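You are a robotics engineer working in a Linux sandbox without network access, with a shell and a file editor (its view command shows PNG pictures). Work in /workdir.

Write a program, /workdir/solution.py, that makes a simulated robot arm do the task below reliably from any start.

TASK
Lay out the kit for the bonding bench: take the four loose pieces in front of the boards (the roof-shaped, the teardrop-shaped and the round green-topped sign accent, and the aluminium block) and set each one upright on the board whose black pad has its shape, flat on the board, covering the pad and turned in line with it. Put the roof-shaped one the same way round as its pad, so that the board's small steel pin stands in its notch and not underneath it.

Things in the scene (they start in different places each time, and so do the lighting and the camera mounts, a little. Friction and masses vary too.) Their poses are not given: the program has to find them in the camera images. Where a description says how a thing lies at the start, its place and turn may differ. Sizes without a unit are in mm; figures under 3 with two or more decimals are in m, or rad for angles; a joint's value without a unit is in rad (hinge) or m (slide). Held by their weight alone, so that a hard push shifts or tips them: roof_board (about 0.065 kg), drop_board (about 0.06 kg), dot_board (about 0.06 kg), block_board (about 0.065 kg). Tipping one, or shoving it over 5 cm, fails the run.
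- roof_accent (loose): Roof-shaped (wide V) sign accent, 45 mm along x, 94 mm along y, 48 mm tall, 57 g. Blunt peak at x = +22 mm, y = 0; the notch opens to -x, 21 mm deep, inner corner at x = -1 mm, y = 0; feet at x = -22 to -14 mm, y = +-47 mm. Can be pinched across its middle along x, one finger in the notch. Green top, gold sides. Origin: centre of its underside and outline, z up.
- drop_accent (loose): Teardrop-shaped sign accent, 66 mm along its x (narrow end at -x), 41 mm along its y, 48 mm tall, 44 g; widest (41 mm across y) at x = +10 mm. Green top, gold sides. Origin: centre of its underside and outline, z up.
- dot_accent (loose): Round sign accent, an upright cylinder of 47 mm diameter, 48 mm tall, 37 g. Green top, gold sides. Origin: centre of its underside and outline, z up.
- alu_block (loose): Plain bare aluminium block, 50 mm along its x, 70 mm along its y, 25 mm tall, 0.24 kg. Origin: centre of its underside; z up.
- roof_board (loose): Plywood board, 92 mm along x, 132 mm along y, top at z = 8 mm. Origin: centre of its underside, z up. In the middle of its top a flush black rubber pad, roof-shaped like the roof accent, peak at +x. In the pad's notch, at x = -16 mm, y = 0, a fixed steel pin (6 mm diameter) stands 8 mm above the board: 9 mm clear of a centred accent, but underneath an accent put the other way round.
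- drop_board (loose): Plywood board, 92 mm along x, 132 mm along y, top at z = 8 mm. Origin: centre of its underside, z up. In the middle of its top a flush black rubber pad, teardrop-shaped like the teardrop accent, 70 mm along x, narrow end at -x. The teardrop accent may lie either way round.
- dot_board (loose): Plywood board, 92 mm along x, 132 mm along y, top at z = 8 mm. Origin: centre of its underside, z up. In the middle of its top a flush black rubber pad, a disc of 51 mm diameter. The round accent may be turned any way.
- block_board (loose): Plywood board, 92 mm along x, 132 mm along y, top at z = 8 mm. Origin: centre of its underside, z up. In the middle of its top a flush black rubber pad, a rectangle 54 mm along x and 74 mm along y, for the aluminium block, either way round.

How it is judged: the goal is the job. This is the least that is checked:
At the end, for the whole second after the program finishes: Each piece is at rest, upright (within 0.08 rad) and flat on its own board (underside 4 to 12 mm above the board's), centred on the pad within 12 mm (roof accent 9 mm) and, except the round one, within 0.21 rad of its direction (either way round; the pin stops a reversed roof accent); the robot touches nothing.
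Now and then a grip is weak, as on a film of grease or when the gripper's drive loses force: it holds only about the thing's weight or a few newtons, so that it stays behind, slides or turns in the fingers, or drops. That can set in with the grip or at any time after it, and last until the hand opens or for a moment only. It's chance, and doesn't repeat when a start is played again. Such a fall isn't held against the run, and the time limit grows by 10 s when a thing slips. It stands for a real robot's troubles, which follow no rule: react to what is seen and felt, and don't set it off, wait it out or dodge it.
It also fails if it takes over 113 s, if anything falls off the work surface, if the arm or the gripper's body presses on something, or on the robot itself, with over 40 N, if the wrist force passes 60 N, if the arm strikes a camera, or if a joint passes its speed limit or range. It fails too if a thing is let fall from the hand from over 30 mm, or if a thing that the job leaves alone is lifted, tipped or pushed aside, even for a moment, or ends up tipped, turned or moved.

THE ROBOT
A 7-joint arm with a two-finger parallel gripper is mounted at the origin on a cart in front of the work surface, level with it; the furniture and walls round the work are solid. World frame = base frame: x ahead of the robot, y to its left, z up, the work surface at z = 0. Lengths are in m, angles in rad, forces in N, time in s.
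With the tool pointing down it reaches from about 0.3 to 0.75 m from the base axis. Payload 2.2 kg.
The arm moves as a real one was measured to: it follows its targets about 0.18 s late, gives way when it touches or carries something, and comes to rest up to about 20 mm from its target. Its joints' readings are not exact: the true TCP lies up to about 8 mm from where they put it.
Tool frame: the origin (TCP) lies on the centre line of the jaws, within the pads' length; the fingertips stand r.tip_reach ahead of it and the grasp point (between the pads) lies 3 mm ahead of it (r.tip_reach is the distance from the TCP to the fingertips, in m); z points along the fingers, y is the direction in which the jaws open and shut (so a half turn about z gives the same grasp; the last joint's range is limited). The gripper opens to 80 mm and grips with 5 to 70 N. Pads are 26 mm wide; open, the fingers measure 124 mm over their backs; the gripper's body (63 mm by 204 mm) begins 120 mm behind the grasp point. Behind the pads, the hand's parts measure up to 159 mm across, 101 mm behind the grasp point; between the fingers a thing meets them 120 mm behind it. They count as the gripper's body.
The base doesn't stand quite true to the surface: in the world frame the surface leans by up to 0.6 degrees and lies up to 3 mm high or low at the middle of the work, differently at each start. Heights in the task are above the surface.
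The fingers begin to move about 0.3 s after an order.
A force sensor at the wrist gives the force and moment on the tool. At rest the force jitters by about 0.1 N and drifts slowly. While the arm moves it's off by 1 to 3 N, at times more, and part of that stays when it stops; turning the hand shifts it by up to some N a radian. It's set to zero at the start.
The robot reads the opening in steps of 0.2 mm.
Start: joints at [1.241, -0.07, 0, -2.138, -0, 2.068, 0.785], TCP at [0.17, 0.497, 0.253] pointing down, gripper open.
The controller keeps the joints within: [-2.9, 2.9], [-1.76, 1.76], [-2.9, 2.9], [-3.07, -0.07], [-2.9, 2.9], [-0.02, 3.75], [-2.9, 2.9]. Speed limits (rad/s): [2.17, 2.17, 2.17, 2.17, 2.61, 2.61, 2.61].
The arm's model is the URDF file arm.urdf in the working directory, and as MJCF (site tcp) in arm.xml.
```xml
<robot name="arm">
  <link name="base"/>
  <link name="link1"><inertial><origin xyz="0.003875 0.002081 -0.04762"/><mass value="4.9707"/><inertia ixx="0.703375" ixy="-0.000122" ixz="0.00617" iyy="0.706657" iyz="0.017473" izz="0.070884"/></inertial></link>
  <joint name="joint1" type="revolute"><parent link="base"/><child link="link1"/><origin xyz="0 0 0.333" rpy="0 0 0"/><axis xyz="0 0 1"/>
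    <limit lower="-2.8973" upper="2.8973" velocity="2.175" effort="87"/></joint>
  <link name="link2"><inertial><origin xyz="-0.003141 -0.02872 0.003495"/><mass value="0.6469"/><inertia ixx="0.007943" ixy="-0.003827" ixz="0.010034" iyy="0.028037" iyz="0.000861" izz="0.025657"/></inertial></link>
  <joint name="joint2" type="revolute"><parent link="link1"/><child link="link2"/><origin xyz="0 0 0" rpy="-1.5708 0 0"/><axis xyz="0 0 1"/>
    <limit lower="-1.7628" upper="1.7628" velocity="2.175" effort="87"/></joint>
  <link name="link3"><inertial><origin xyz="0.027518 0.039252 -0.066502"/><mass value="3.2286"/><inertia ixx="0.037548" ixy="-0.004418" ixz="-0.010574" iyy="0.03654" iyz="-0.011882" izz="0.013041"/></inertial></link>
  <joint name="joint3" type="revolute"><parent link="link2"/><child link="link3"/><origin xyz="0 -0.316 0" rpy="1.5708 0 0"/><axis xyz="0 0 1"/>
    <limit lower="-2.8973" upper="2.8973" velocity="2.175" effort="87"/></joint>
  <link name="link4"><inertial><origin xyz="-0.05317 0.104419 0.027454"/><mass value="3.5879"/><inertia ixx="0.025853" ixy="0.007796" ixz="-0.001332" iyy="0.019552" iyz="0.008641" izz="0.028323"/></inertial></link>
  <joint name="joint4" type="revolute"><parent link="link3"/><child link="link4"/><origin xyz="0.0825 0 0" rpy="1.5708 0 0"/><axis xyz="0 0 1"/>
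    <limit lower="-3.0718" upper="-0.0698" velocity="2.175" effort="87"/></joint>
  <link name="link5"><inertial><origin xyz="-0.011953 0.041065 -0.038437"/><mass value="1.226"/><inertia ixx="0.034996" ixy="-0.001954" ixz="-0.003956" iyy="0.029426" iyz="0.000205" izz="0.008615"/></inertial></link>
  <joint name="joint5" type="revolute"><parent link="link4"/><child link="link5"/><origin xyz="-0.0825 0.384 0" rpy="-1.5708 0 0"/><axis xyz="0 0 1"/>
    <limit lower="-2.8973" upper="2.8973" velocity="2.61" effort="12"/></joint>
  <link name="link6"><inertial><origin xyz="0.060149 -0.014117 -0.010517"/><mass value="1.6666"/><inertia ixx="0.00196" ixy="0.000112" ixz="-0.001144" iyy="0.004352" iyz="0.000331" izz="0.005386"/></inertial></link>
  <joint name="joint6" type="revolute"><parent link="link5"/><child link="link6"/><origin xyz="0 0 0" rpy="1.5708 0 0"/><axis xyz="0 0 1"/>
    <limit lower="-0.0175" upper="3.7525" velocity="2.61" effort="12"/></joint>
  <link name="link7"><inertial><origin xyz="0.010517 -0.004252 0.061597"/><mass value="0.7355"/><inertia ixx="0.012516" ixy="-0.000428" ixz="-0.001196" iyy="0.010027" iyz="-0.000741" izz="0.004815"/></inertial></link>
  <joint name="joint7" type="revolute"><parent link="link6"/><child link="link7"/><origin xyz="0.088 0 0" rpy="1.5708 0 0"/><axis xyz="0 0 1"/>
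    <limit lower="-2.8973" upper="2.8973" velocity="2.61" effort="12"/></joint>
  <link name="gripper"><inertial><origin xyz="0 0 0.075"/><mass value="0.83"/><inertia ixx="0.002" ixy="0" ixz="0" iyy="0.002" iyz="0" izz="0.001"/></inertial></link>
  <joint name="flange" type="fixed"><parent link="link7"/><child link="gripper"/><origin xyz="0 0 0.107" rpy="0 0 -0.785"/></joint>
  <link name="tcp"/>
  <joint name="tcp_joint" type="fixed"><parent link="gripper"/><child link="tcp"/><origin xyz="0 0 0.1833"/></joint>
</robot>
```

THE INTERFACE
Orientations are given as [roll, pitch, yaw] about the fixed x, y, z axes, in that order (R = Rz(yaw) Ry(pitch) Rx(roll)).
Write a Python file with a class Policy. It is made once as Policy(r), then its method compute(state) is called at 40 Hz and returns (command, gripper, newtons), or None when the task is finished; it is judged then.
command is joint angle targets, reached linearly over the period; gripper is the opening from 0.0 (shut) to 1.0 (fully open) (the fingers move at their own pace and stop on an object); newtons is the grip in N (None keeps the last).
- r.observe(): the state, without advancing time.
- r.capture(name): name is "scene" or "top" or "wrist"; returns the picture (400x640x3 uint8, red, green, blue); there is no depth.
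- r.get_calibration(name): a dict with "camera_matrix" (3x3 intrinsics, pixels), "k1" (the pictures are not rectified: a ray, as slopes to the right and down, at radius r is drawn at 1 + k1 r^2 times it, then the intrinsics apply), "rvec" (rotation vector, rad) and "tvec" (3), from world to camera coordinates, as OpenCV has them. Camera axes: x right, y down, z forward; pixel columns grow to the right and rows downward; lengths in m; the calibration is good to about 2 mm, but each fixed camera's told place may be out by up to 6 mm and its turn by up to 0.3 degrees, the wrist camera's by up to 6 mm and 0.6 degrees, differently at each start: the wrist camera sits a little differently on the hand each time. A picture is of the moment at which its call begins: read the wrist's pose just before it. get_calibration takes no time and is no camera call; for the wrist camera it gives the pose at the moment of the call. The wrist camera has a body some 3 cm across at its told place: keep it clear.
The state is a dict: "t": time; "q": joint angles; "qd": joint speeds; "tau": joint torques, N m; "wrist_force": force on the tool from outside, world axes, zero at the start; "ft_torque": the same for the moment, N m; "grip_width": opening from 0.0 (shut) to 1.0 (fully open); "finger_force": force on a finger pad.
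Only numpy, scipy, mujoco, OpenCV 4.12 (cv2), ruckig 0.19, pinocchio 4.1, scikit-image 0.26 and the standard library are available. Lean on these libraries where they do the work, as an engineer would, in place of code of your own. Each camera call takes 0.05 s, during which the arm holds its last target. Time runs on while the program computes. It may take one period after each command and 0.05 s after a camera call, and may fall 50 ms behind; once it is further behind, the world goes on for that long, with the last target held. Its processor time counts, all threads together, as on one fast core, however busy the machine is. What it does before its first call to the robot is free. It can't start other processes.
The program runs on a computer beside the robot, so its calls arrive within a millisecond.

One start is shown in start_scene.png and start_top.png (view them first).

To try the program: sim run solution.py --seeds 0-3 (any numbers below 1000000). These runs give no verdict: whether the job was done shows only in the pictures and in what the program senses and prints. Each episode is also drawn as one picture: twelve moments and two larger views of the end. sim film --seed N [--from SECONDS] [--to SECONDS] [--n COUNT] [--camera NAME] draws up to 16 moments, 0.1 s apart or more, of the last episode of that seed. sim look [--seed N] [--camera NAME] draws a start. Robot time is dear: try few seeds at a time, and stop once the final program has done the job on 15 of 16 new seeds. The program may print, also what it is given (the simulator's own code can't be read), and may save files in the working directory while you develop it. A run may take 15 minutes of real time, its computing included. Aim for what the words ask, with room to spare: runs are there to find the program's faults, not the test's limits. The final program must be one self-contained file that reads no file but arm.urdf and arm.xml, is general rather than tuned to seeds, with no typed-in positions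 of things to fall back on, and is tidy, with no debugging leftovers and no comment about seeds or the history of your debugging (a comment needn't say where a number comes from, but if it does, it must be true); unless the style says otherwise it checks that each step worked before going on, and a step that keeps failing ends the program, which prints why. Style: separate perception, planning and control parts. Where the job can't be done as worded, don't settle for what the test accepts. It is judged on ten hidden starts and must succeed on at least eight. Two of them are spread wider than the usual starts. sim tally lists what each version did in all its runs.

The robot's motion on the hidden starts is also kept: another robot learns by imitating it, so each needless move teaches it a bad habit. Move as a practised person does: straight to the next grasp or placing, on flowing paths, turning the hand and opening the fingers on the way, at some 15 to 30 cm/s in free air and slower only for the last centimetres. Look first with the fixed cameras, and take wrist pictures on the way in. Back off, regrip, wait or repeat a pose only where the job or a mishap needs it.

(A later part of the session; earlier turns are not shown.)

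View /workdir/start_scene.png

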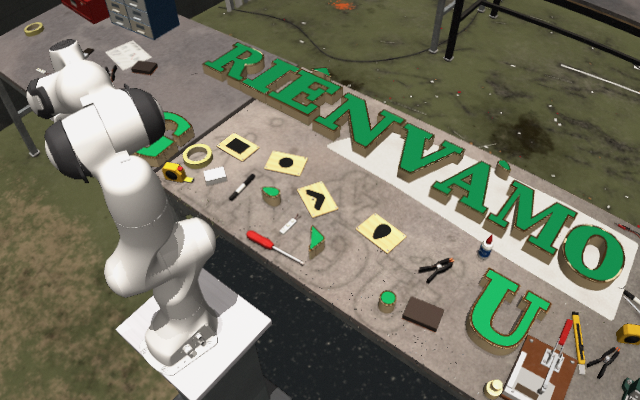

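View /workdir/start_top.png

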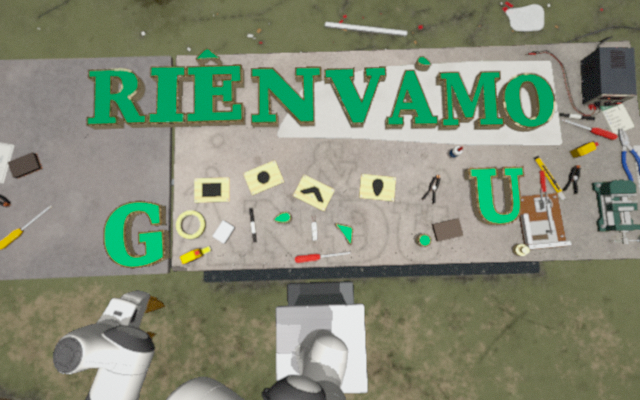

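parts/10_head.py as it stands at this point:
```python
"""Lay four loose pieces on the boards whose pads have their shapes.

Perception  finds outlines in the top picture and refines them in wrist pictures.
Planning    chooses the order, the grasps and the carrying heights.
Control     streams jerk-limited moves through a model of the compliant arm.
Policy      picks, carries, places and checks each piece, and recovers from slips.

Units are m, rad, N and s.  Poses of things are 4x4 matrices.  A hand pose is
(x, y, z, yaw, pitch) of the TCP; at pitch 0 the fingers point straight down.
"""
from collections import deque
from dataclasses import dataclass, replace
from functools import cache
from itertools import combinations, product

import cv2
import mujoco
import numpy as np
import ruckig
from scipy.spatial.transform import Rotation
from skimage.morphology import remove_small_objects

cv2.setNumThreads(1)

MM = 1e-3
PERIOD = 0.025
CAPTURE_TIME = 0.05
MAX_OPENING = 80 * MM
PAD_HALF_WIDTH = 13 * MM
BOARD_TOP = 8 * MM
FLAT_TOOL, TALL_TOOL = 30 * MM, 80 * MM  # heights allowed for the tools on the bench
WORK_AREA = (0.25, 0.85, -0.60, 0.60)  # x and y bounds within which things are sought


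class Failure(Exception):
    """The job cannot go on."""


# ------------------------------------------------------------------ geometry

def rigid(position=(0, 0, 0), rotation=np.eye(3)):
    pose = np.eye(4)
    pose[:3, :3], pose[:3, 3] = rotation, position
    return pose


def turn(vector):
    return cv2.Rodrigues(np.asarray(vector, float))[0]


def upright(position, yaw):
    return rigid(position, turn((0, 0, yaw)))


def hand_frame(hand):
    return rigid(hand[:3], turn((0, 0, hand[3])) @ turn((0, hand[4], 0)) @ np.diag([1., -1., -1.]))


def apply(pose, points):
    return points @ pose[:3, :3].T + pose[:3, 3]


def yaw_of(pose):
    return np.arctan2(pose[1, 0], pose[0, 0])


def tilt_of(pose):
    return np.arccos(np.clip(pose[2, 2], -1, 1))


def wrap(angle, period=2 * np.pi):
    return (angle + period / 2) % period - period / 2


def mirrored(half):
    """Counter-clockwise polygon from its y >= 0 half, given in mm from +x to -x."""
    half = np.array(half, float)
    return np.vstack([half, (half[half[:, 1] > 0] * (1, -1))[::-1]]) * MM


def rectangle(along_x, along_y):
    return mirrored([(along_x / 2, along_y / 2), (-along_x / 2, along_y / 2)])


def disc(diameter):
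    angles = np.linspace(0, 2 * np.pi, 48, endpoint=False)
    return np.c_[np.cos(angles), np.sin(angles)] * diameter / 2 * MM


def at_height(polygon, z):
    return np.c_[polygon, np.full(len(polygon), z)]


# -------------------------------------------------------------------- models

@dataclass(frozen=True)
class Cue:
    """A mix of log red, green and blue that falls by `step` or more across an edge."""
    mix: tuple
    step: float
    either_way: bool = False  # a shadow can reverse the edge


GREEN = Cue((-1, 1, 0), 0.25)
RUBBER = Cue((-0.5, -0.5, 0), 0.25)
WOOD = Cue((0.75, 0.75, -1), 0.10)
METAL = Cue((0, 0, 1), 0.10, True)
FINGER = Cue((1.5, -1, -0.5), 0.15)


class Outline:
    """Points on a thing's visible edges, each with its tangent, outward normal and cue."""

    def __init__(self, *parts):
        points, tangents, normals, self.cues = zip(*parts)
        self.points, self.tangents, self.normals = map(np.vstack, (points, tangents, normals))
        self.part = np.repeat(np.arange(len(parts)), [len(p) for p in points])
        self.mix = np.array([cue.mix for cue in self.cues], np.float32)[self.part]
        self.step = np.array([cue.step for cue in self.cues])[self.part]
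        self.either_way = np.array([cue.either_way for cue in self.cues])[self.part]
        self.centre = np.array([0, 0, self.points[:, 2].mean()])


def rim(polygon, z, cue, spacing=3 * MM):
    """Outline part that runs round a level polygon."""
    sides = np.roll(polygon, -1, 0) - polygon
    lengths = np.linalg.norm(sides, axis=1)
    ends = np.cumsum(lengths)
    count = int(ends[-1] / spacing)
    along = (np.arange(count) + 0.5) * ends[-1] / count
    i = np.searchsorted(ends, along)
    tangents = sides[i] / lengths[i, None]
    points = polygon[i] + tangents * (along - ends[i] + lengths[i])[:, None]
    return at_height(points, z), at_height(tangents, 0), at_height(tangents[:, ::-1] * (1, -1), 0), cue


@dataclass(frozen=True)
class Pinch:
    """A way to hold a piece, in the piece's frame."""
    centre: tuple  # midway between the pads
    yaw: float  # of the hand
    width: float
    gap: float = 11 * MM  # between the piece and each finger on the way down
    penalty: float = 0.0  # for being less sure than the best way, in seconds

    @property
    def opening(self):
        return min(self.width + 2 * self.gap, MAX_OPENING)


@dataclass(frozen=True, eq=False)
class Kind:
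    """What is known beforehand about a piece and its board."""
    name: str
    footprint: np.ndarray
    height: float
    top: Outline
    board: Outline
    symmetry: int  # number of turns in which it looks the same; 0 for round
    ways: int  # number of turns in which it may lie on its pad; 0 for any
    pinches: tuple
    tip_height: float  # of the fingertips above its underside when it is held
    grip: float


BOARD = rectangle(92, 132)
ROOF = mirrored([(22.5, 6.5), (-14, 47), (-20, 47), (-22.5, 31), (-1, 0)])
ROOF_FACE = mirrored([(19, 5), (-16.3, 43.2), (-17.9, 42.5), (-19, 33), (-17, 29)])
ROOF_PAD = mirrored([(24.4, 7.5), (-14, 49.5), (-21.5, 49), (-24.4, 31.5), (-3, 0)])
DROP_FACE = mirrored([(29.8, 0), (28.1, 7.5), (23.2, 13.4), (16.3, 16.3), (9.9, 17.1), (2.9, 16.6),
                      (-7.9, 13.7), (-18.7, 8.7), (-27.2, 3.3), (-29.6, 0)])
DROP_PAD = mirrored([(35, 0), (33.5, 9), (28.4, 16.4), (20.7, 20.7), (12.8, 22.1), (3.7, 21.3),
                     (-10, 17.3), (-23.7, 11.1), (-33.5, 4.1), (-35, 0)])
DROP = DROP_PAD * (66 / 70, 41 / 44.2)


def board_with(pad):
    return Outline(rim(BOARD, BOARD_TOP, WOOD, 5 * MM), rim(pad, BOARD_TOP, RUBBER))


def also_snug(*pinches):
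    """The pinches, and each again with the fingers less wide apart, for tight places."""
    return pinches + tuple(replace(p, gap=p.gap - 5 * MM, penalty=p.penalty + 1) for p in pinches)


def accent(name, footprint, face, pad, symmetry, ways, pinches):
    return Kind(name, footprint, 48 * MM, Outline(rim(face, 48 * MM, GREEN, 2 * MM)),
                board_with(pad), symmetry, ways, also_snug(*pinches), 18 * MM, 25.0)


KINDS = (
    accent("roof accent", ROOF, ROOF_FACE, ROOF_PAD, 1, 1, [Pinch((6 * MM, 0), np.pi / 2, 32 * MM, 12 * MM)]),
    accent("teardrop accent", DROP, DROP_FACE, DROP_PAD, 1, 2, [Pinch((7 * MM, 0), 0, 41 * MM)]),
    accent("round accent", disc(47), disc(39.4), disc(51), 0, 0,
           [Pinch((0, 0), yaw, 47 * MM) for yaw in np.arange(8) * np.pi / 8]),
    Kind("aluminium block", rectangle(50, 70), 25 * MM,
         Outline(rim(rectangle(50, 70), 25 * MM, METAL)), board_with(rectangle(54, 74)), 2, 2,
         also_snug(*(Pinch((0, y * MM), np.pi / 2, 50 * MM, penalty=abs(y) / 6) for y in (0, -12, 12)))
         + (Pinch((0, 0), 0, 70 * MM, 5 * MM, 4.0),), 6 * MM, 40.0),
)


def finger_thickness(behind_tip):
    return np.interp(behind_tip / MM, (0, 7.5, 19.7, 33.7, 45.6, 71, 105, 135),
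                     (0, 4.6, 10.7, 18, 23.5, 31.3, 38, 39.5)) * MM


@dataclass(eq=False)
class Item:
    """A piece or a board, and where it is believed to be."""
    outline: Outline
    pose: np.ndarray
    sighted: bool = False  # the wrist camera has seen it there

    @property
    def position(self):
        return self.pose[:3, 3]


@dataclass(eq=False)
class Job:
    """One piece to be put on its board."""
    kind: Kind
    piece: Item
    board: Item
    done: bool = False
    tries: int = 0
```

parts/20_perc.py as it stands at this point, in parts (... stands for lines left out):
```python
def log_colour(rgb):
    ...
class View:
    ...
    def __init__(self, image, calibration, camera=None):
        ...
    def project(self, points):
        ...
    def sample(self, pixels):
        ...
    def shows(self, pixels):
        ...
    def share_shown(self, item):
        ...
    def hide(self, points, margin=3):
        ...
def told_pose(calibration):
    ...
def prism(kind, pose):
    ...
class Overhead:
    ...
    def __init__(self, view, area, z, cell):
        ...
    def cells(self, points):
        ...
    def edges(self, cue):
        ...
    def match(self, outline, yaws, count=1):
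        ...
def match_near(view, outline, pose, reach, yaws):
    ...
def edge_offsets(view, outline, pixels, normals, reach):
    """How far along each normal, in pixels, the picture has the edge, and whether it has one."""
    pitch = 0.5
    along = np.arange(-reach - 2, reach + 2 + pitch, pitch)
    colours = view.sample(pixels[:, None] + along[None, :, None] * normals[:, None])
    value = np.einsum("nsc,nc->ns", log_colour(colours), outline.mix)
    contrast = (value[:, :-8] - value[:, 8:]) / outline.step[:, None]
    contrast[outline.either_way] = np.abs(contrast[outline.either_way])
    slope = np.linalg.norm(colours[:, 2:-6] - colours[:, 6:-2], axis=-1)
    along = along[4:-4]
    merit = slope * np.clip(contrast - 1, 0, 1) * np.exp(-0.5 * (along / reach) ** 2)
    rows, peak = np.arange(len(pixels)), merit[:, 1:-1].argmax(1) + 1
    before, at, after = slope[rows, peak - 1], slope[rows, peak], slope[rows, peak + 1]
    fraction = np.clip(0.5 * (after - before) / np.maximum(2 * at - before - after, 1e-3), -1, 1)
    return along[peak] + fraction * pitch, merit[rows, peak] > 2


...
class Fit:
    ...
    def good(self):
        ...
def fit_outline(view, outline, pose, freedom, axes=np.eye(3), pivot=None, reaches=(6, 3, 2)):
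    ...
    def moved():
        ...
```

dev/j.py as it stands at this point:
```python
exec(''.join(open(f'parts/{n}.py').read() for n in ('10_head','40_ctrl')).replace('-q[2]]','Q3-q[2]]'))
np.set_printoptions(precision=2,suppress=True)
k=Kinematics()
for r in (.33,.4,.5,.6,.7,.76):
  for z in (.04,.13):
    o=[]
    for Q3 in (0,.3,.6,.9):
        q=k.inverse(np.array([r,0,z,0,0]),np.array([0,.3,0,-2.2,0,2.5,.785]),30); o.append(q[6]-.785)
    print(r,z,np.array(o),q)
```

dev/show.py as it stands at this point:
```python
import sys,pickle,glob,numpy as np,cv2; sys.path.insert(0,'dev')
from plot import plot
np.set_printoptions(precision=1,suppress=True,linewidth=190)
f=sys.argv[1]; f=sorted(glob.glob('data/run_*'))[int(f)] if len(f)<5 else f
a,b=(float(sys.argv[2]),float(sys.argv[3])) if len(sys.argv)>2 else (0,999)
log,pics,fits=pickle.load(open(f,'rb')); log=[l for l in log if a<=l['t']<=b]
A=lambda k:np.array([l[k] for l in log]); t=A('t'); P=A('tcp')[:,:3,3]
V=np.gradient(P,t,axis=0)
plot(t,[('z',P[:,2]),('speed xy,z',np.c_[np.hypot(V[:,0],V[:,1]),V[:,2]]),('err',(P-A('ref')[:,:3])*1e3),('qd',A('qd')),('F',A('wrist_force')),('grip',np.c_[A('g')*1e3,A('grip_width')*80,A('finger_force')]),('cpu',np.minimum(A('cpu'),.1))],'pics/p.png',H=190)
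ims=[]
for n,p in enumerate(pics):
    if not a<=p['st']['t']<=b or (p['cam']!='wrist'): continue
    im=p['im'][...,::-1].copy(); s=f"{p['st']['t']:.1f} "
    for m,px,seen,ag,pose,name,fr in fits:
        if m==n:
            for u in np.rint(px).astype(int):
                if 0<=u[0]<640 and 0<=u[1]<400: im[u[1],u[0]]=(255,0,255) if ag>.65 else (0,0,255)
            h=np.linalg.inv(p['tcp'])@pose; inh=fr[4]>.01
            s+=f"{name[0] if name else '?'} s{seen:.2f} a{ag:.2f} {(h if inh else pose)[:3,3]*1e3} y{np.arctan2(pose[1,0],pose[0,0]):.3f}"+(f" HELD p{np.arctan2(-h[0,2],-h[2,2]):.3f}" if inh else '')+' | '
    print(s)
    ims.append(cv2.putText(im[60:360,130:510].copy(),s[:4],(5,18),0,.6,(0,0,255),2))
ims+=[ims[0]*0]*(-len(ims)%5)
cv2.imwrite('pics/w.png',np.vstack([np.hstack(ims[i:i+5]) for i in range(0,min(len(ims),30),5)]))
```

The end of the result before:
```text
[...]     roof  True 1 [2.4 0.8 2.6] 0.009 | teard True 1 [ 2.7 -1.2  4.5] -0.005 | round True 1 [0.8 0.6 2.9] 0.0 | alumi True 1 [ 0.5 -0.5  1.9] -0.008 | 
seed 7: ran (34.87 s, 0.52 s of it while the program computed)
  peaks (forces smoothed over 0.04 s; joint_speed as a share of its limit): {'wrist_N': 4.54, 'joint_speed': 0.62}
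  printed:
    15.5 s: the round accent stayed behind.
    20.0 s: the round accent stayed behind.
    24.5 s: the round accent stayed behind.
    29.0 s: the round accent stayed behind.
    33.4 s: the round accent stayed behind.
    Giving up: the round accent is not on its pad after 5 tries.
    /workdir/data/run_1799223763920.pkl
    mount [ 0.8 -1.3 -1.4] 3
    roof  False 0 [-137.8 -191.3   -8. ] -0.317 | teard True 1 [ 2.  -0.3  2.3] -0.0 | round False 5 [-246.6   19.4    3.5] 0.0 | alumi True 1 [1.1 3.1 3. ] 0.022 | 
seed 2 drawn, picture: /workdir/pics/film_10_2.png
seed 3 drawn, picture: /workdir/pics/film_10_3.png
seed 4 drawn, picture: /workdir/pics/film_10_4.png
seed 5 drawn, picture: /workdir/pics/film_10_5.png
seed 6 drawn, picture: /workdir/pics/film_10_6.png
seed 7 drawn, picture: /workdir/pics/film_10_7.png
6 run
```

```bash
cd /workdir; python3 dev/show.py data/run_1799223714092.pkl 18 36; cp pics/w.png pics/w1.png;cp pics/p.png pics/p1.png; echo; python3 dev/show.py data/run_1799223763920.pkl 0 25
```

View /workdir/pics/w1.png

View /workdir/pics/w.png

View /workdir/pics/p.png

```text
18.0 alum s0.64 a1.00 [ 0.3 -0.4 29.2] y0.340 HELD p-0.045 | Balum s0.43 a0.99 [693.1  78.9  -8.6] y0.319 | 
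19.2 alum s1.00 a0.91 [694.   80.3   4.6] y0.320 | Balum s0.40 a0.88 [692.2  79.8  -5.7] y0.318 | 
19.8 roof s1.00 a0.99 [510.1  96.   -6.4] y2.341 | 
20.6 roof s1.00 a0.99 [509.7  94.5  -5.9] y2.344 | 
22.0 roof s0.55 a0.98 [-2.4  6.5 38.4] y2.289 HELD p-0.031 | 
23.2 roof s0.54 a0.98 [-2.1  6.5 38.7] y1.152 HELD p-0.023 | Broof s0.77 a0.93 [566.2 357.5  -2.7] y-0.240 | 
24.1 roof s0.55 a1.00 [-2.   6.6 38.7] y0.065 HELD p-0.023 | Broof s0.33 a0.93 [565.1 358.   -7.3] y-0.238 | 
25.3 roof s1.00 a0.99 [567.  357.6   5.7] y0.062 | Broof s0.37 a0.82 [565.  358.4  -4.8] y-0.237 | 
27.6 roof s1.00 a0.93 [570.2 358.1  -1.6] y0.057 | 
29.4 roof s0.84 a0.99 [565.3 353.8   2.8] y0.059 | Broof s0.89 a0.66 [563.4 354.8  -6.4] y-0.236 | 
30.3 roof s1.00 a0.99 [567.7 352.4   4.3] y0.055 | Broof s0.89 a0.68 [566.  352.9  -6. ] y-0.241 | 
31.8 roof s0.65 a0.98 [-0.4 -7.3 37.9] y0.163 HELD p-0.023 | Broof s0.41 a0.88 [565. 354.  -6.] y-0.236 | 
32.3 roof s0.64 a0.98 [-0.3 -7.2 37.8] y-0.046 HELD p-0.020 | Broof s0.38 a0.95 [565.  353.7  -6.1] y-0.236 | 
32.6 roof s0.65 a0.97 [-0.5 -7.2 37.8] y-0.234 HELD p-0.023 | Broof s0.38 a1.00 [564.2 354.1  -5.8] y-0.237 | 
34.2 roof s1.00 a0.99 [565.1 354.1   4.8] y-0.247 | Broof s0.33 a0.95 [564.5 354.   -5.2] y-0.233 | 
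34.7 

1.3 alum s1.00 a0.99 [353.9 420.    3.6] y1.107 | 
2.2 alum s1.00 a0.91 [353.8 422.2   1.1] y1.111 | 
3.5 alum s0.61 a0.84 [-0.9  0.1 27.7] y1.112 HELD p0.011 | 
4.5 alum s0.59 a0.85 [-0.9  0.3 27.4] y0.547 HELD p0.012 | Balum s0.66 a0.87 [602.9 218.    0.9] y-3.112 | 
5.1 alum s0.61 a0.67 [ 0.3  0.7 24.5] y0.060 HELD p-0.129 | Balum s0.39 a0.99 [604.6 220.2  -1.5] y-3.112 | 
6.2 alum s1.00 a0.89 [605.8 223.5  11.4] y0.018 | Balum s0.49 a0.93 [604.7 220.4   0.5] y-3.102 | 
6.4 tear s1.00 a1.00 [454.  208.5  -2.9] y-0.810 | 
7.3 tear s1.00 a1.00 [455.8 207.2   0.5] y-0.802 | 
8.7 tear s0.73 a1.00 [-9.3  0.1 38.7] y-0.794 HELD p-0.025 | 
10.0 tear s0.73 a0.98 [-9.2  0.  38.8] y-0.065 HELD p-0.023 | Btear s1.00 a0.73 [ 654.8 -179.5   -1. ] y0.300 | 
10.6 tear s0.74 a1.00 [-9.9 -0.1 39.1] y0.283 HELD p-0.034 | Btear s0.49 a0.99 [ 655.3 -179.1   -2.2] y0.304 | 
12.3 tear s1.00 a1.00 [ 657.3 -179.4    7.6] y0.305 | Btear s0.37 a1.00 [ 655.3 -179.1   -2.7] y0.305 | 
13.4 roun s1.00 a1.00 [ 361.  -381.8   -2.9] y-0.234 | Broun s0.63 a0.93 [ 597.6 -398.    -1.4] y-0.241 | 
14.0 roun s1.00 a0.85 [ 364.5 -382.4    2.1] y-0.306 | Broun s1.00 a0.73 [ 600.2 -400.4   -4.3] y-0.228 | 
15.5 roun s0.70 a1.00 [ 0.2 -0.6 45.5] y-0.334 HELD p-0.014 | Broun s0.71 a0.63 [ 600.1 -398.4   -2.8] y-0.225 | Broun s0.71 a0.62 [ 600.2 -398.4   -2.9] y-0.226 | 
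17.9 roun s1.00 a0.84 [ 362.1 -382.7    4. ] y0.027 | 
18.0 roun s1.00 a0.70 [ 363.5 -382.5    8.4] y0.047 | Broun s1.00 a0.96 [ 599.8 -404.3   -5.8] y-0.233 | 
18.7 roun s1.00 a0.87 [ 362.7 -381.9    7.4] y0.081 | Broun s1.00 a0.78 [ 600.7 -401.1   -4.7] y-0.227 | 
20.0 roun s0.72 a1.00 [ 0.1 -0.4 50.6] y0.065 HELD p0.006 | Broun s0.82 a0.73 [ 601.  -399.    -3.3] y-0.231 | 
22.4 roun s1.00 a0.69 [ 359.2 -386.1    4.9] y-0.003 | 
22.4 roun s1.00 a0.79 [ 359.8 -385.6    8.7] y0.019 | Broun s1.00 a0.98 [ 599.6 -404.2   -5.4] y-0.232 | 
23.2 roun s1.00 a0.87 [ 358.8 -385.3    7.6] y0.009 | Broun s1.00 a0.77 [ 600.9 -401.2   -5.2] y-0.228 | 
24.4 roun s0.72 a1.00 [-0.9 -0.5 51.6] y0.011 HELD p-0.014 | Broun s0.77 a0.67 [ 600.8 -399.    -3.4] y-0.229 |
```

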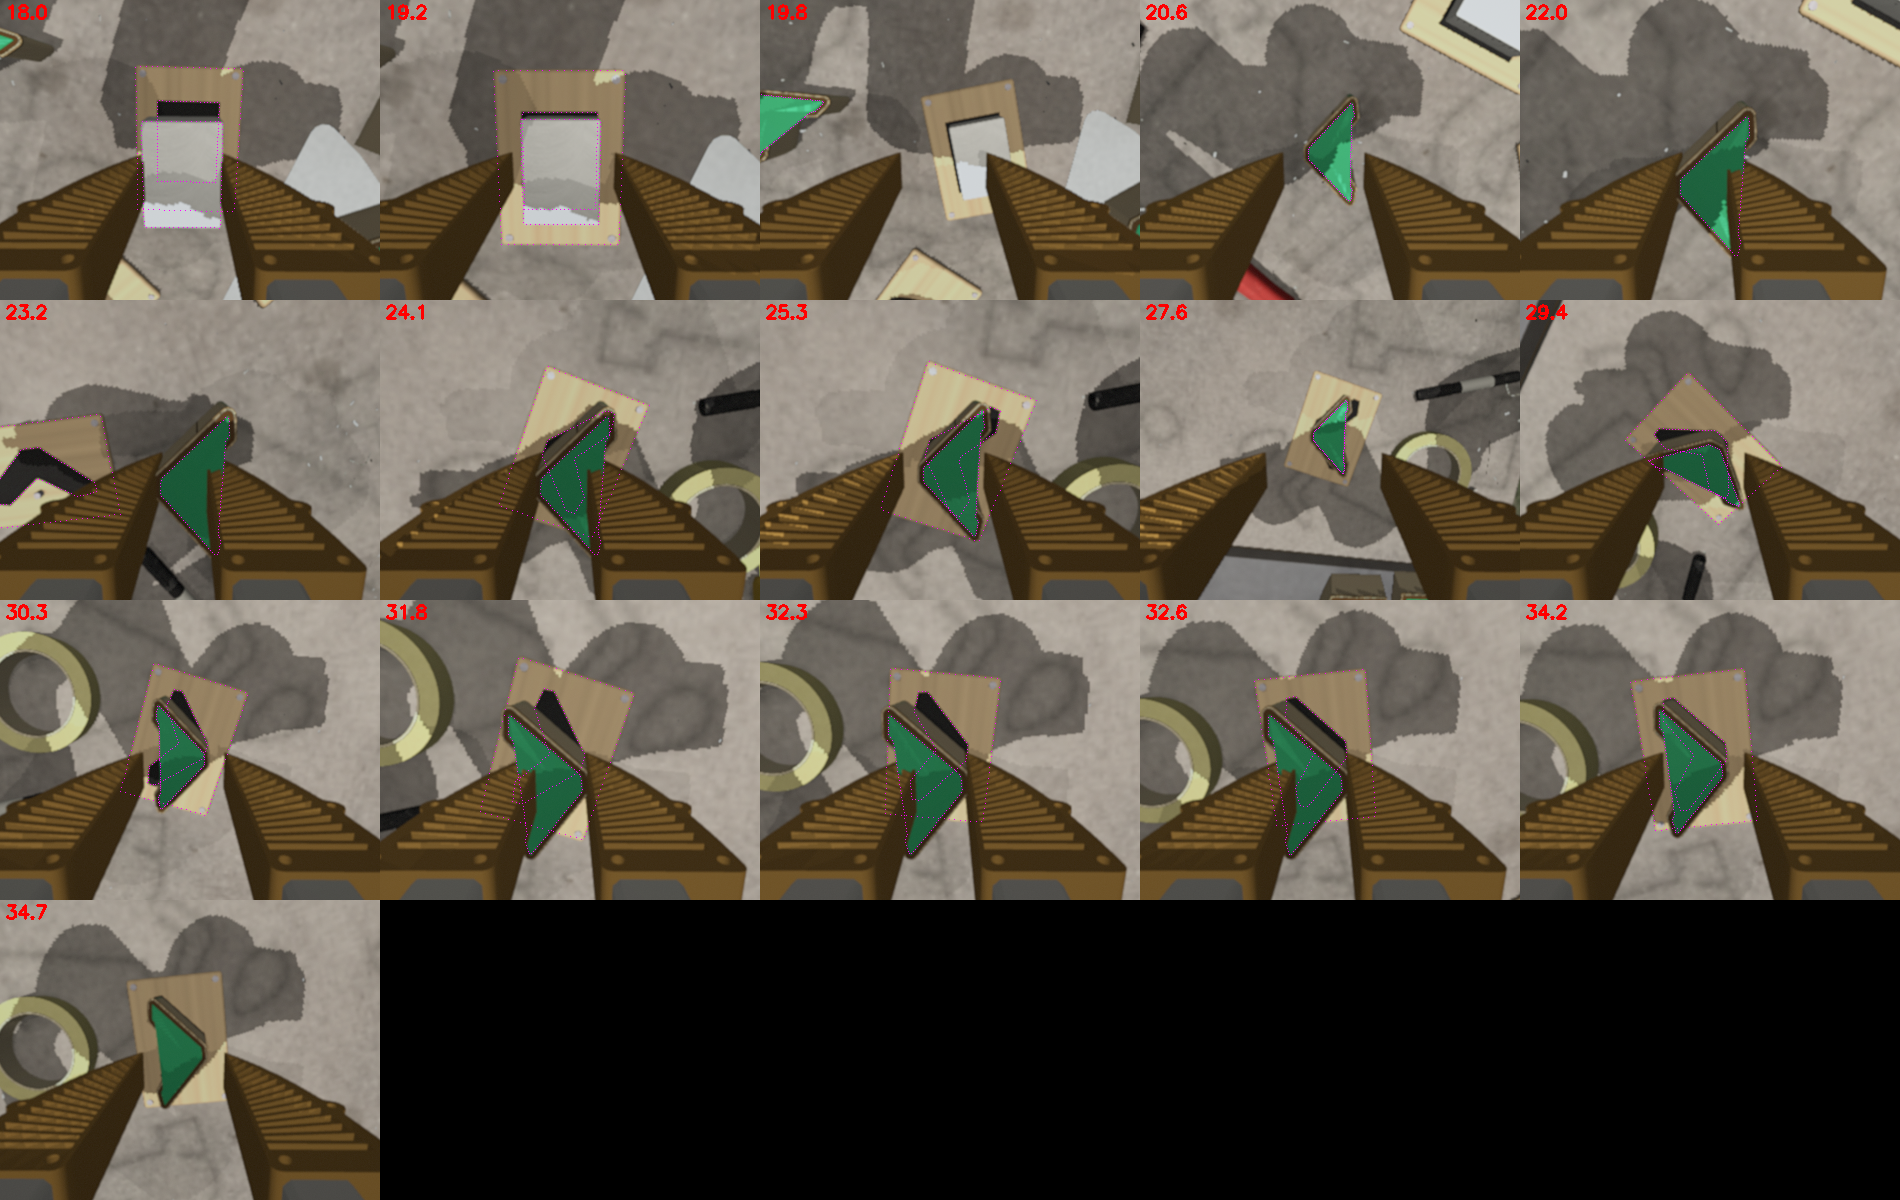

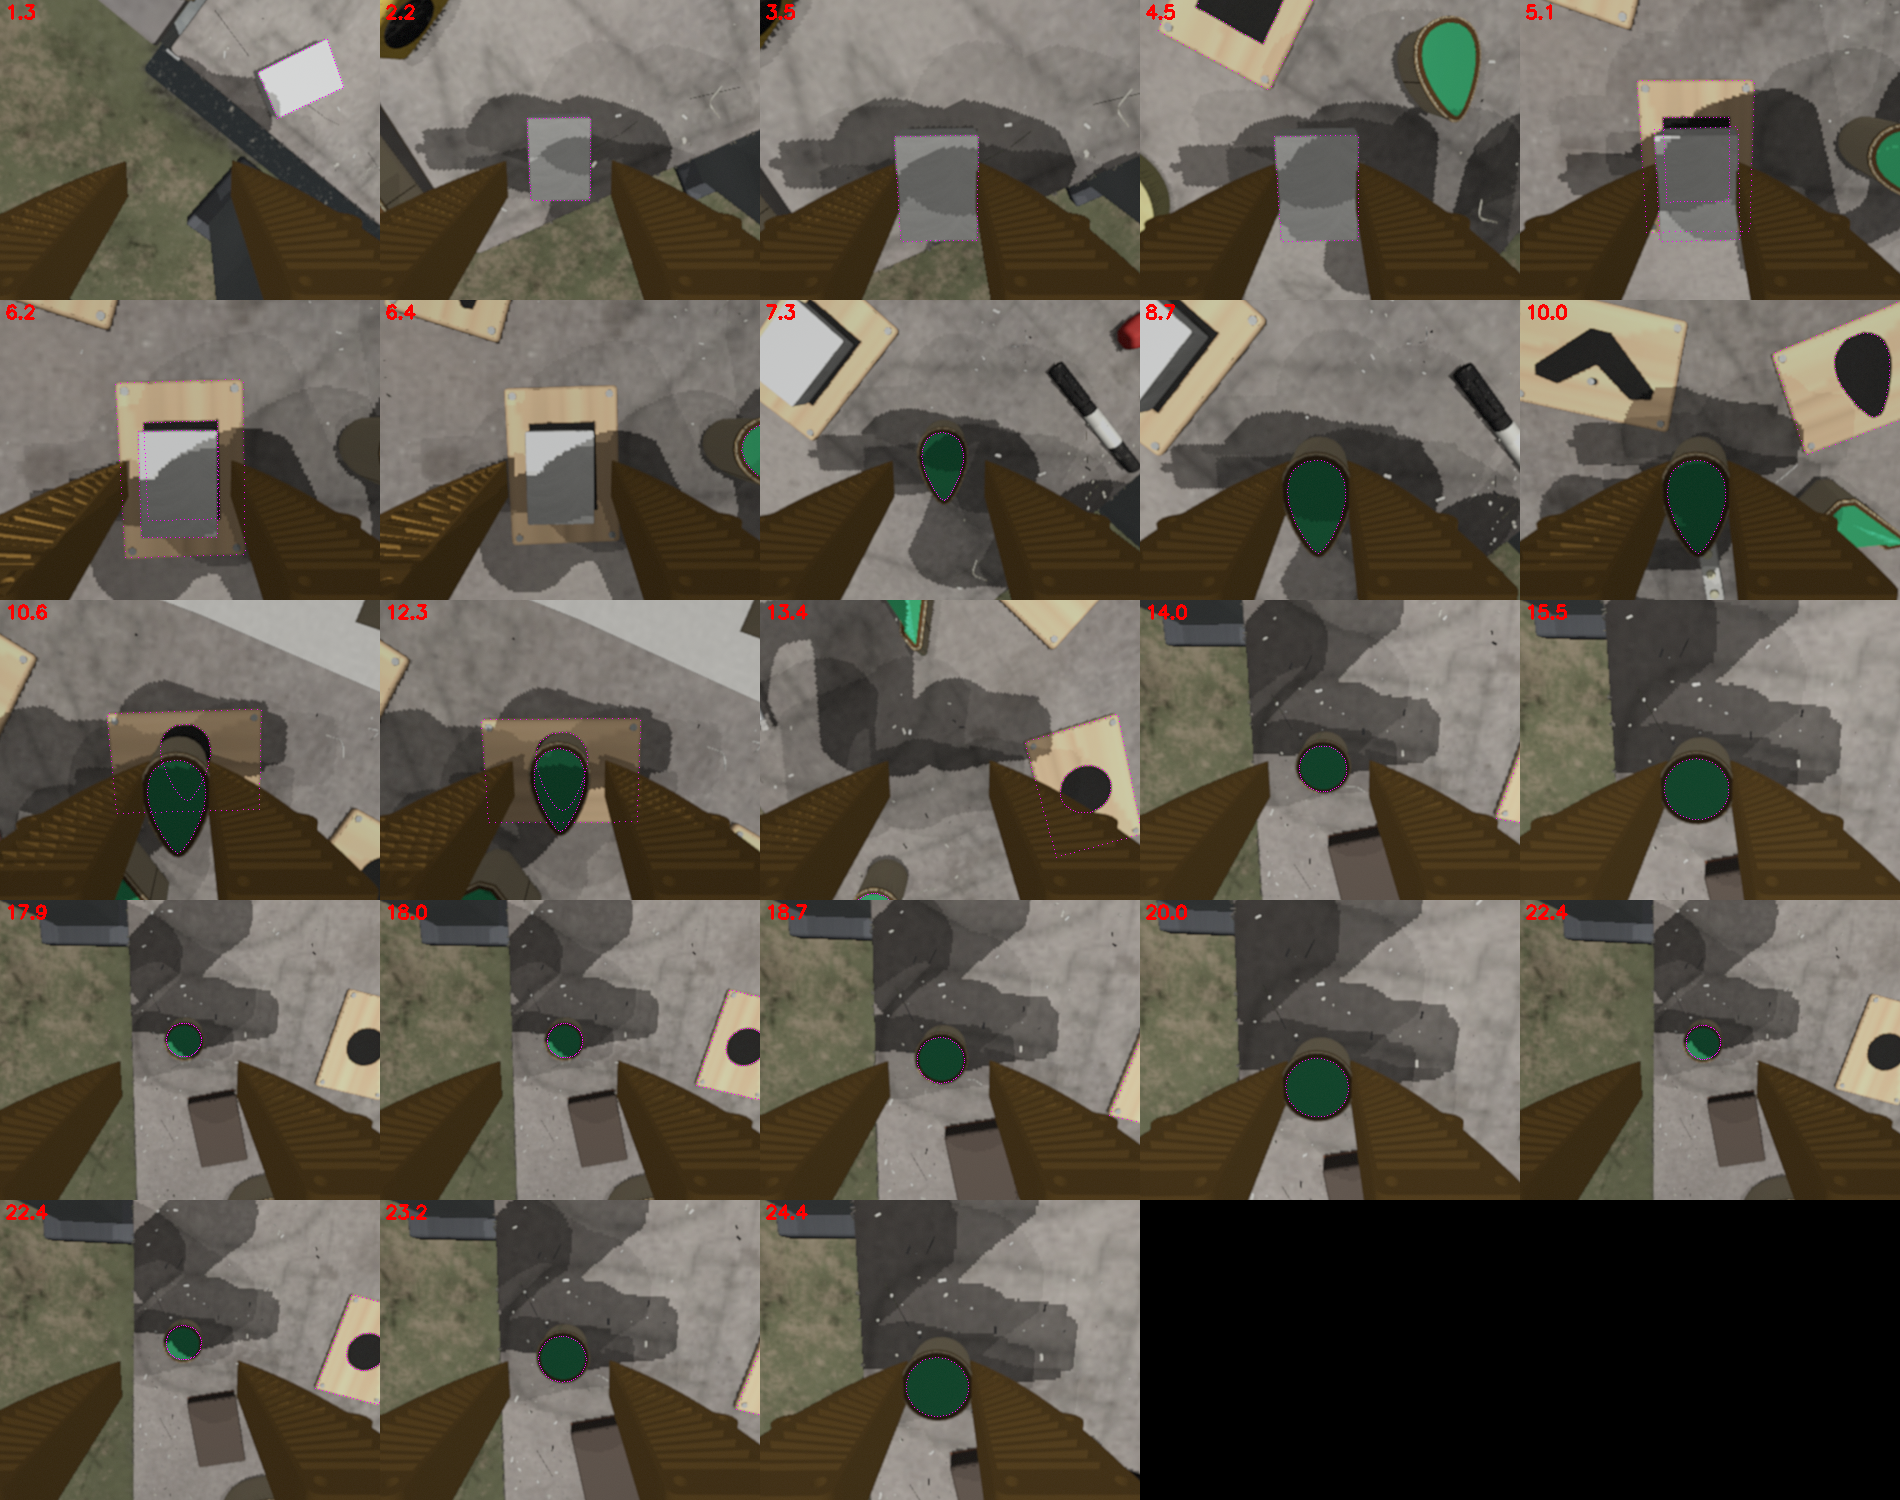

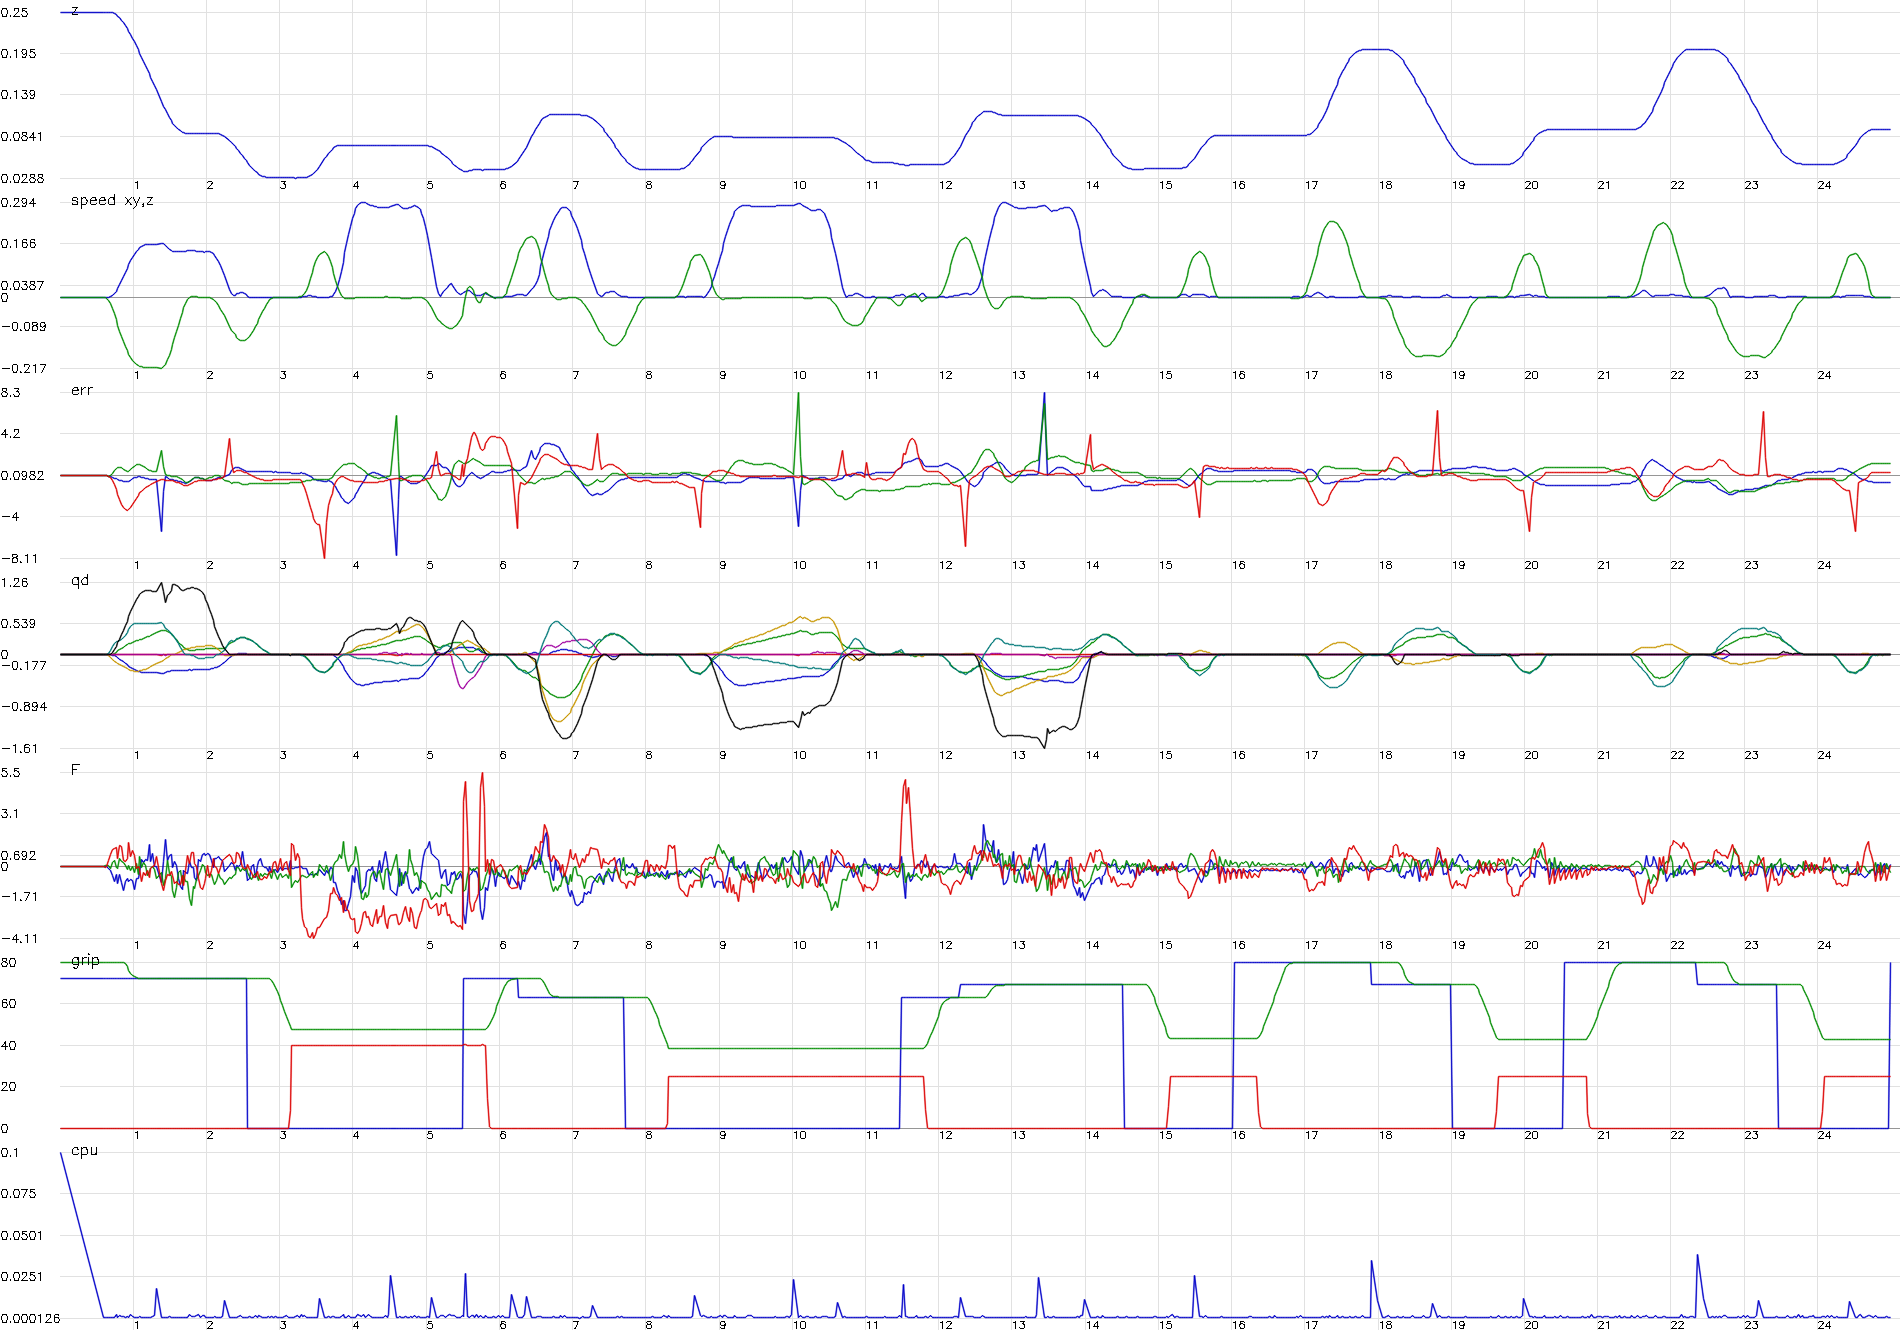

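```bash
cd /workdir; python3 - <<'E'
exec(open('/dev/stdin').read()) if 0 else None
open('dev/sub.py','w').write('''def sub(f,*pairs):
    s=open(f).read()
    for a,b in pairs:
        assert a in s,(f,a); s=s.replace(a,b)
    open(f,'w').write(s)
''')
import sys; sys.path.insert(0,'dev'); from sub import sub
sub('parts/10_head.py',
('''    either_way: bool = False  # a shadow can reverse the edge
''','''    either_way: bool = False  # a shadow can reverse the edge
    by_mix: bool = False  # place the edge by the mix alone, since a stronger one runs beside it
'''),
("Cue((-1, 1, 0), 0.25)","Cue((-1, 1, 0), 0.25, by_mix=True)"),("0.10, True)","0.10, either_way=True)"),
("        self.centre =","        self.by_mix = np.array([cue.by_mix for cue in self.cues])[self.part]\n        self.centre ="))
sub('parts/20_perc.py',("    slope = np.linalg.norm(colours[:, 2:-6] - colours[:, 6:-2], axis=-1)\n",
'''    fall = colours[:, 2:-6] - colours[:, 6:-2]
    slope = np.where(outline.by_mix[:, None], np.einsum("nsc,nc->ns", fall, outline.mix),
                     np.linalg.norm(fall, axis=-1))
'''))
E
cat > dev/t_fit.py <<'E'
import pickle,glob
exec(''.join(open(f'parts/{n}.py').read() for n in ('10_head','20_perc','25_surv')))
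np.set_printoptions(precision=1,suppress=True,linewidth=190)
KN={k.name[:4]:k for k in KINDS}
class R: tip_reach=.022
def mk(p):
    e=WristEye.__new__(WristEye); e.tip=.022; e.told=np.linalg.inv(p['tcp'])@told_pose(p['cal']); e.finger_error=p['fe']
    return e.mount(View(p['im'],p['cal']),p['tcp'],p['st']['grip_width']*.08)
if __name__=='__main__':
  for f in sorted(glob.glob('data/run_*')):
    log,pics,fits=pickle.load(open(f,'rb')); print(f, 'min finger force while holding',sorted({round(l['finger_force']) for l in log if l['hold']}))
    rel=[log[i] for i in range(1,len(log)) if log[i-1]['hold'] and not log[i]['hold']]
    for key in KN:
        s=key+' '
        for n,px,seen,ag,pose,name,fr in fits:
            if not name or name[0]!=key: continue
            p=pics[n]; v=mk(p); inh=fr[4]>.01
            g=fit_outline(v,KN[key].top,pose,(.02,.02,.02,1e-6,1e-6,.3)) if not inh else fit_outline(v,KN[key].top,pose,IN_HAND,p['tcp'][:3,:3])
            if inh:
                h=np.linalg.inv(p['tcp'])@g.pose; s+=f"H({h[2,3]*1e3:.1f} p{np.arctan2(-h[0,2],-h[2,2]):.3f} a{g.agreement:.2f}) "
            else: s+=f"z{g.pose[2,3]*1e3:.1f} a{g.agreement:.2f} "
            if inh: last=(p['st']['t'],h)
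        try:
            l=[l for l in rel if l['t']>last[0]][0]; s+=f" contact {(l['tcp']@last[1])[2,3]*1e3:.1f}"
        except: pass
        s+=' B '+str(np.array([pose[2,3]*1e3+8 for n,px,seen,ag,pose,name,fr in fits if name==['B'+key]]))
        print('  ',s[:260])
E
python3 dev/t_fit.py
```

```text
data/run_1799223614917.pkl min finger force while holding [23, 25, 40]
   roof z-2.4 a1.00 z-5.5 a0.99 H(39.0 p-0.017 a1.00) H(39.1 p-0.014 a0.98) H(38.8 p-0.017 a0.98) z4.0 a0.99  contact 3.8 B [3.5 1.4 2.8]
   tear z-0.1 a1.00 H(41.1 p-0.027 a1.00) H(41.0 p-0.023 a1.00) H(41.1 p-0.024 a1.00) z5.1 a1.00  contact 3.8 B [1.9 2.4 2.6]
   roun z-4.4 a1.00 z-3.1 a1.00 H(38.9 p-0.005 a1.00) H(38.9 p0.001 a1.00) H(39.0 p-0.004 a1.00) z3.6 a1.00  contact 4.1 B [5.5 3.5 2.7 2.6]
   alum z-1.9 a1.00 z-0.5 a1.00 H(27.6 p-0.005 a1.00) H(27.8 p-0.008 a0.83) H(28.2 p-0.008 a0.65) z5.6 a0.97  contact 5.3 B [3.  2.9]
data/run_1799223696908.pkl min finger force while holding [23, 25, 40]
   roof z-11.2 a0.99 z-10.3 a1.00 H(37.8 p-0.028 a0.99) H(37.9 p-0.031 a0.99) H(38.1 p-0.027 a0.97) z2.9 a1.00  contact 4.4 B [2.5 2.4 1.2 2.3]
   tear z-8.8 a1.00 z-5.7 a1.00 H(40.1 p-0.036 a1.00) H(40.4 p-0.043 a1.00) H(40.6 p-0.045 a1.00) z6.1 a1.00  contact 5.6 B [2.9 7.  3.3 3.4]
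   roun z-3.0 a1.00 z-7.7 a1.00 H(39.6 p-0.000 a1.00) H(40.3 p-0.012 a1.00) H(39.8 p-0.003 a1.00) z3.1 a1.00  contact 3.4 B [7.5 5.6 6.4 3.3 1.6 2. ]
   alum z8.6 a0.86 z3.3 a0.68 H(33.6 p-0.140 a0.80) H(34.0 p-0.150 a0.90) H(34.8 p-0.150 a0.92) z4.3 a0.94  contact 8.7 B [4.7 1.6 1.8]
data/run_1799223709553.pkl min finger force while holding [4, 5, 6, 10, 22, 25, 40]
   roof z-7.0 a1.00 z-3.0 a1.00 H(38.7 p-0.047 a0.98) H(39.1 p-0.042 a1.00) H(39.1 p-0.043 a1.00) z3.2 a0.98  contact 3.4 B [9.5 3.8 2.6 2.9]
   tear z2.5 a1.00 z-1.7 a1.00 H(45.3 p-0.062 a1.00) H(45.6 p-0.070 a1.00) H(46.0 p-0.080 a1.00) z6.4 a1.00  contact 4.9 B [6.8 6.3 7.  2.2 2.9]
   roun z-7.0 a1.00 z-6.0 a1.00 H(39.2 p-0.006 a1.00) H(39.1 p-0.002 a1.00) H(39.7 p-0.013 a1.00) z6.9 a1.00  contact 5.5 B [7.  3.9 6. ]
   alum z-4.4 a0.79 z-4.2 a0.93 H(28.1 p0.009 a0.83) H(27.4 p0.024 a0.73) H(29.3 p-0.011 a0.98) z3.5 a0.96  contact 3.7 B [-0.5 -0.8  1.6 -0.3  1.6  2.6]
data/run_1799223711742.pkl min finger force while holding [16, 17, 20, 23, 24, 25, 40]
   roof z-0.2 a1.00 z-1.8 a0.99 H(39.5 p-0.041 a1.00) H(39.2 p-0.038 a0.98) H(39.3 p-0.040 a0.98) z6.3 a1.00  contact 7.6 B [12.7  9.8  9.3  5.3  3.1  5.3]
   tear z2.9 a1.00 z-0.1 a1.00 H(39.8 p-0.012 a1.00) H(40.0 p-0.013 a1.00) H(39.9 p-0.011 a1.00) z7.5 a1.00  contact 7.8 B [13.6  6.9  4.5  4.6]
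   roun z-2.6 a1.00 z-2.4 a1.00 H(38.7 p-0.013 a1.00) H(38.6 p-0.010 a1.00) H(38.7 p-0.008 a1.00) z4.9 a1.00  contact 0.8 B [7.6 8.5 5.6 3.8 4.1]
   alum z4.8 a0.70 z1.2 a1.00 H(28.3 p-0.008 a1.00) H(19.2 p0.114 a0.94) H(29.4 p-0.021 a0.98) z6.4 a0.88  contact 6.2 B [6.3 4.5 4.4]
data/run_1799223714092.pkl min finger force while holding [23, 25, 40]
   roof z-7.4 a1.00 z-5.2 a1.00 H(38.6 p-0.031 a1.00) H(38.7 p-0.023 a0.98) H(38.8 p-0.025 a0.98) z5.2 a0.99 z2.9 a1.00 z2.9 a1.00 z4.7 a1.00 H(37.9 p-0.022 a0.98) H(38.0 p-0.017 a1.00) H(38.0 p-0.020 a0.98) z4.5 a0.97  contact 5.4 B [5.3 0.7 3.2 1.6 2.  2.  1.9 
   tear z1.4 a1.00 z-2.5 a1.00 H(41.5 p-0.041 a1.00) H(41.3 p-0.036 a1.00) H(41.6 p-0.035 a1.00) z3.0 a1.00  contact 1.6 B [ 1.5 -0.2 -0.3]
   roun z-6.5 a1.00 z-7.9 a1.00 H(39.6 p-0.023 a1.00) H(39.7 p-0.024 a1.00) H(39.8 p-0.022 a1.00) z-0.1 a1.00  contact -0.5 B [ 0.2 -1.8 -0.3 -1.  -2.5 -1.8]
   alum z-7.8 a1.00 z-3.7 a0.97 H(27.9 p-0.021 a1.00) H(28.3 p-0.028 a1.00) H(29.2 p-0.045 a1.00) z4.6 a0.90  contact 4.7 B [ 6.1  4.5 -0.6  2.3]
data/run_1799223743492.pkl min finger force while holding [23, 25, 40]
   roof z-2.1 a1.00 z-1.5 a1.00 H(39.5 p-0.052 a0.98) H(39.4 p-0.044 a0.97) H(39.3 p-0.048 a0.98) z5.7 a0.96  contact 6.6 B [ 2.4 -1.2  3.5]
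   tear z3.2 a1.00 z1.3 a1.00 H(40.8 p-0.030 a1.00) H(40.8 p-0.032 a1.00) H(40.7 p-0.029 a1.00) z7.0 a1.00  contact 6.0 B [4.8 3.2 2.6]
   roun z-1.4 a1.00 z-1.6 a1.00 H(40.2 p-0.014 a1.00) H(40.1 p-0.012 a1.00) H(40.2 p-0.015 a1.00) z6.9 a1.00  contact 6.8 B [4.1 3.3 4.2]
   alum z1.4 a1.00 z0.7 a1.00 H(28.6 p-0.019 a1.00) H(28.8 p-0.009 a1.00) H(30.0 p-0.036 a0.96) z4.1 a0.75  contact 6.1 B [3.9 0.7 4.2]
data/run_1799223763920.pkl min finger force while holding [25, 40]
   roof  contact 24.9 B []
   tear z-3.4 a1.00 z1.3 a1.00 H(39.3 p-0.033 a1.00) H(39.3 p-0.030 a1.00) H(39.4 p-0.029 a0.98) z7.3 a1.00  contact 6.8 B [7.  5.8 5.3]
   roun z-2.1 a1.00 z-5.4 a1.00 H(46.2 p-0.018 a1.00) z-6.4 a1.00 z-6.4 a1.00 z-5.5 a1.00 H(51.7 p-0.008 a1.00) z-6.4 a1.00 z-6.4 a1.00 z-5.7 a1.00 H(52.6 p-0.025 a1.00) z-6.4 a1.00 z-6.6 a1.00 z-5.7 a1.00 H(50.6 p-0.017 a1.00) z-6.0 a1.00 z-5.9 a1.00 z-5.4 a1.00
   alum z4.1 a0.99 z0.9 a0.90 H(27.7 p0.011 a0.84) H(27.4 p0.014 a0.85) H(24.6 p-0.136 a0.65) z11.2 a0.90  contact 12.7 B [8.9 6.5 8.5]
```

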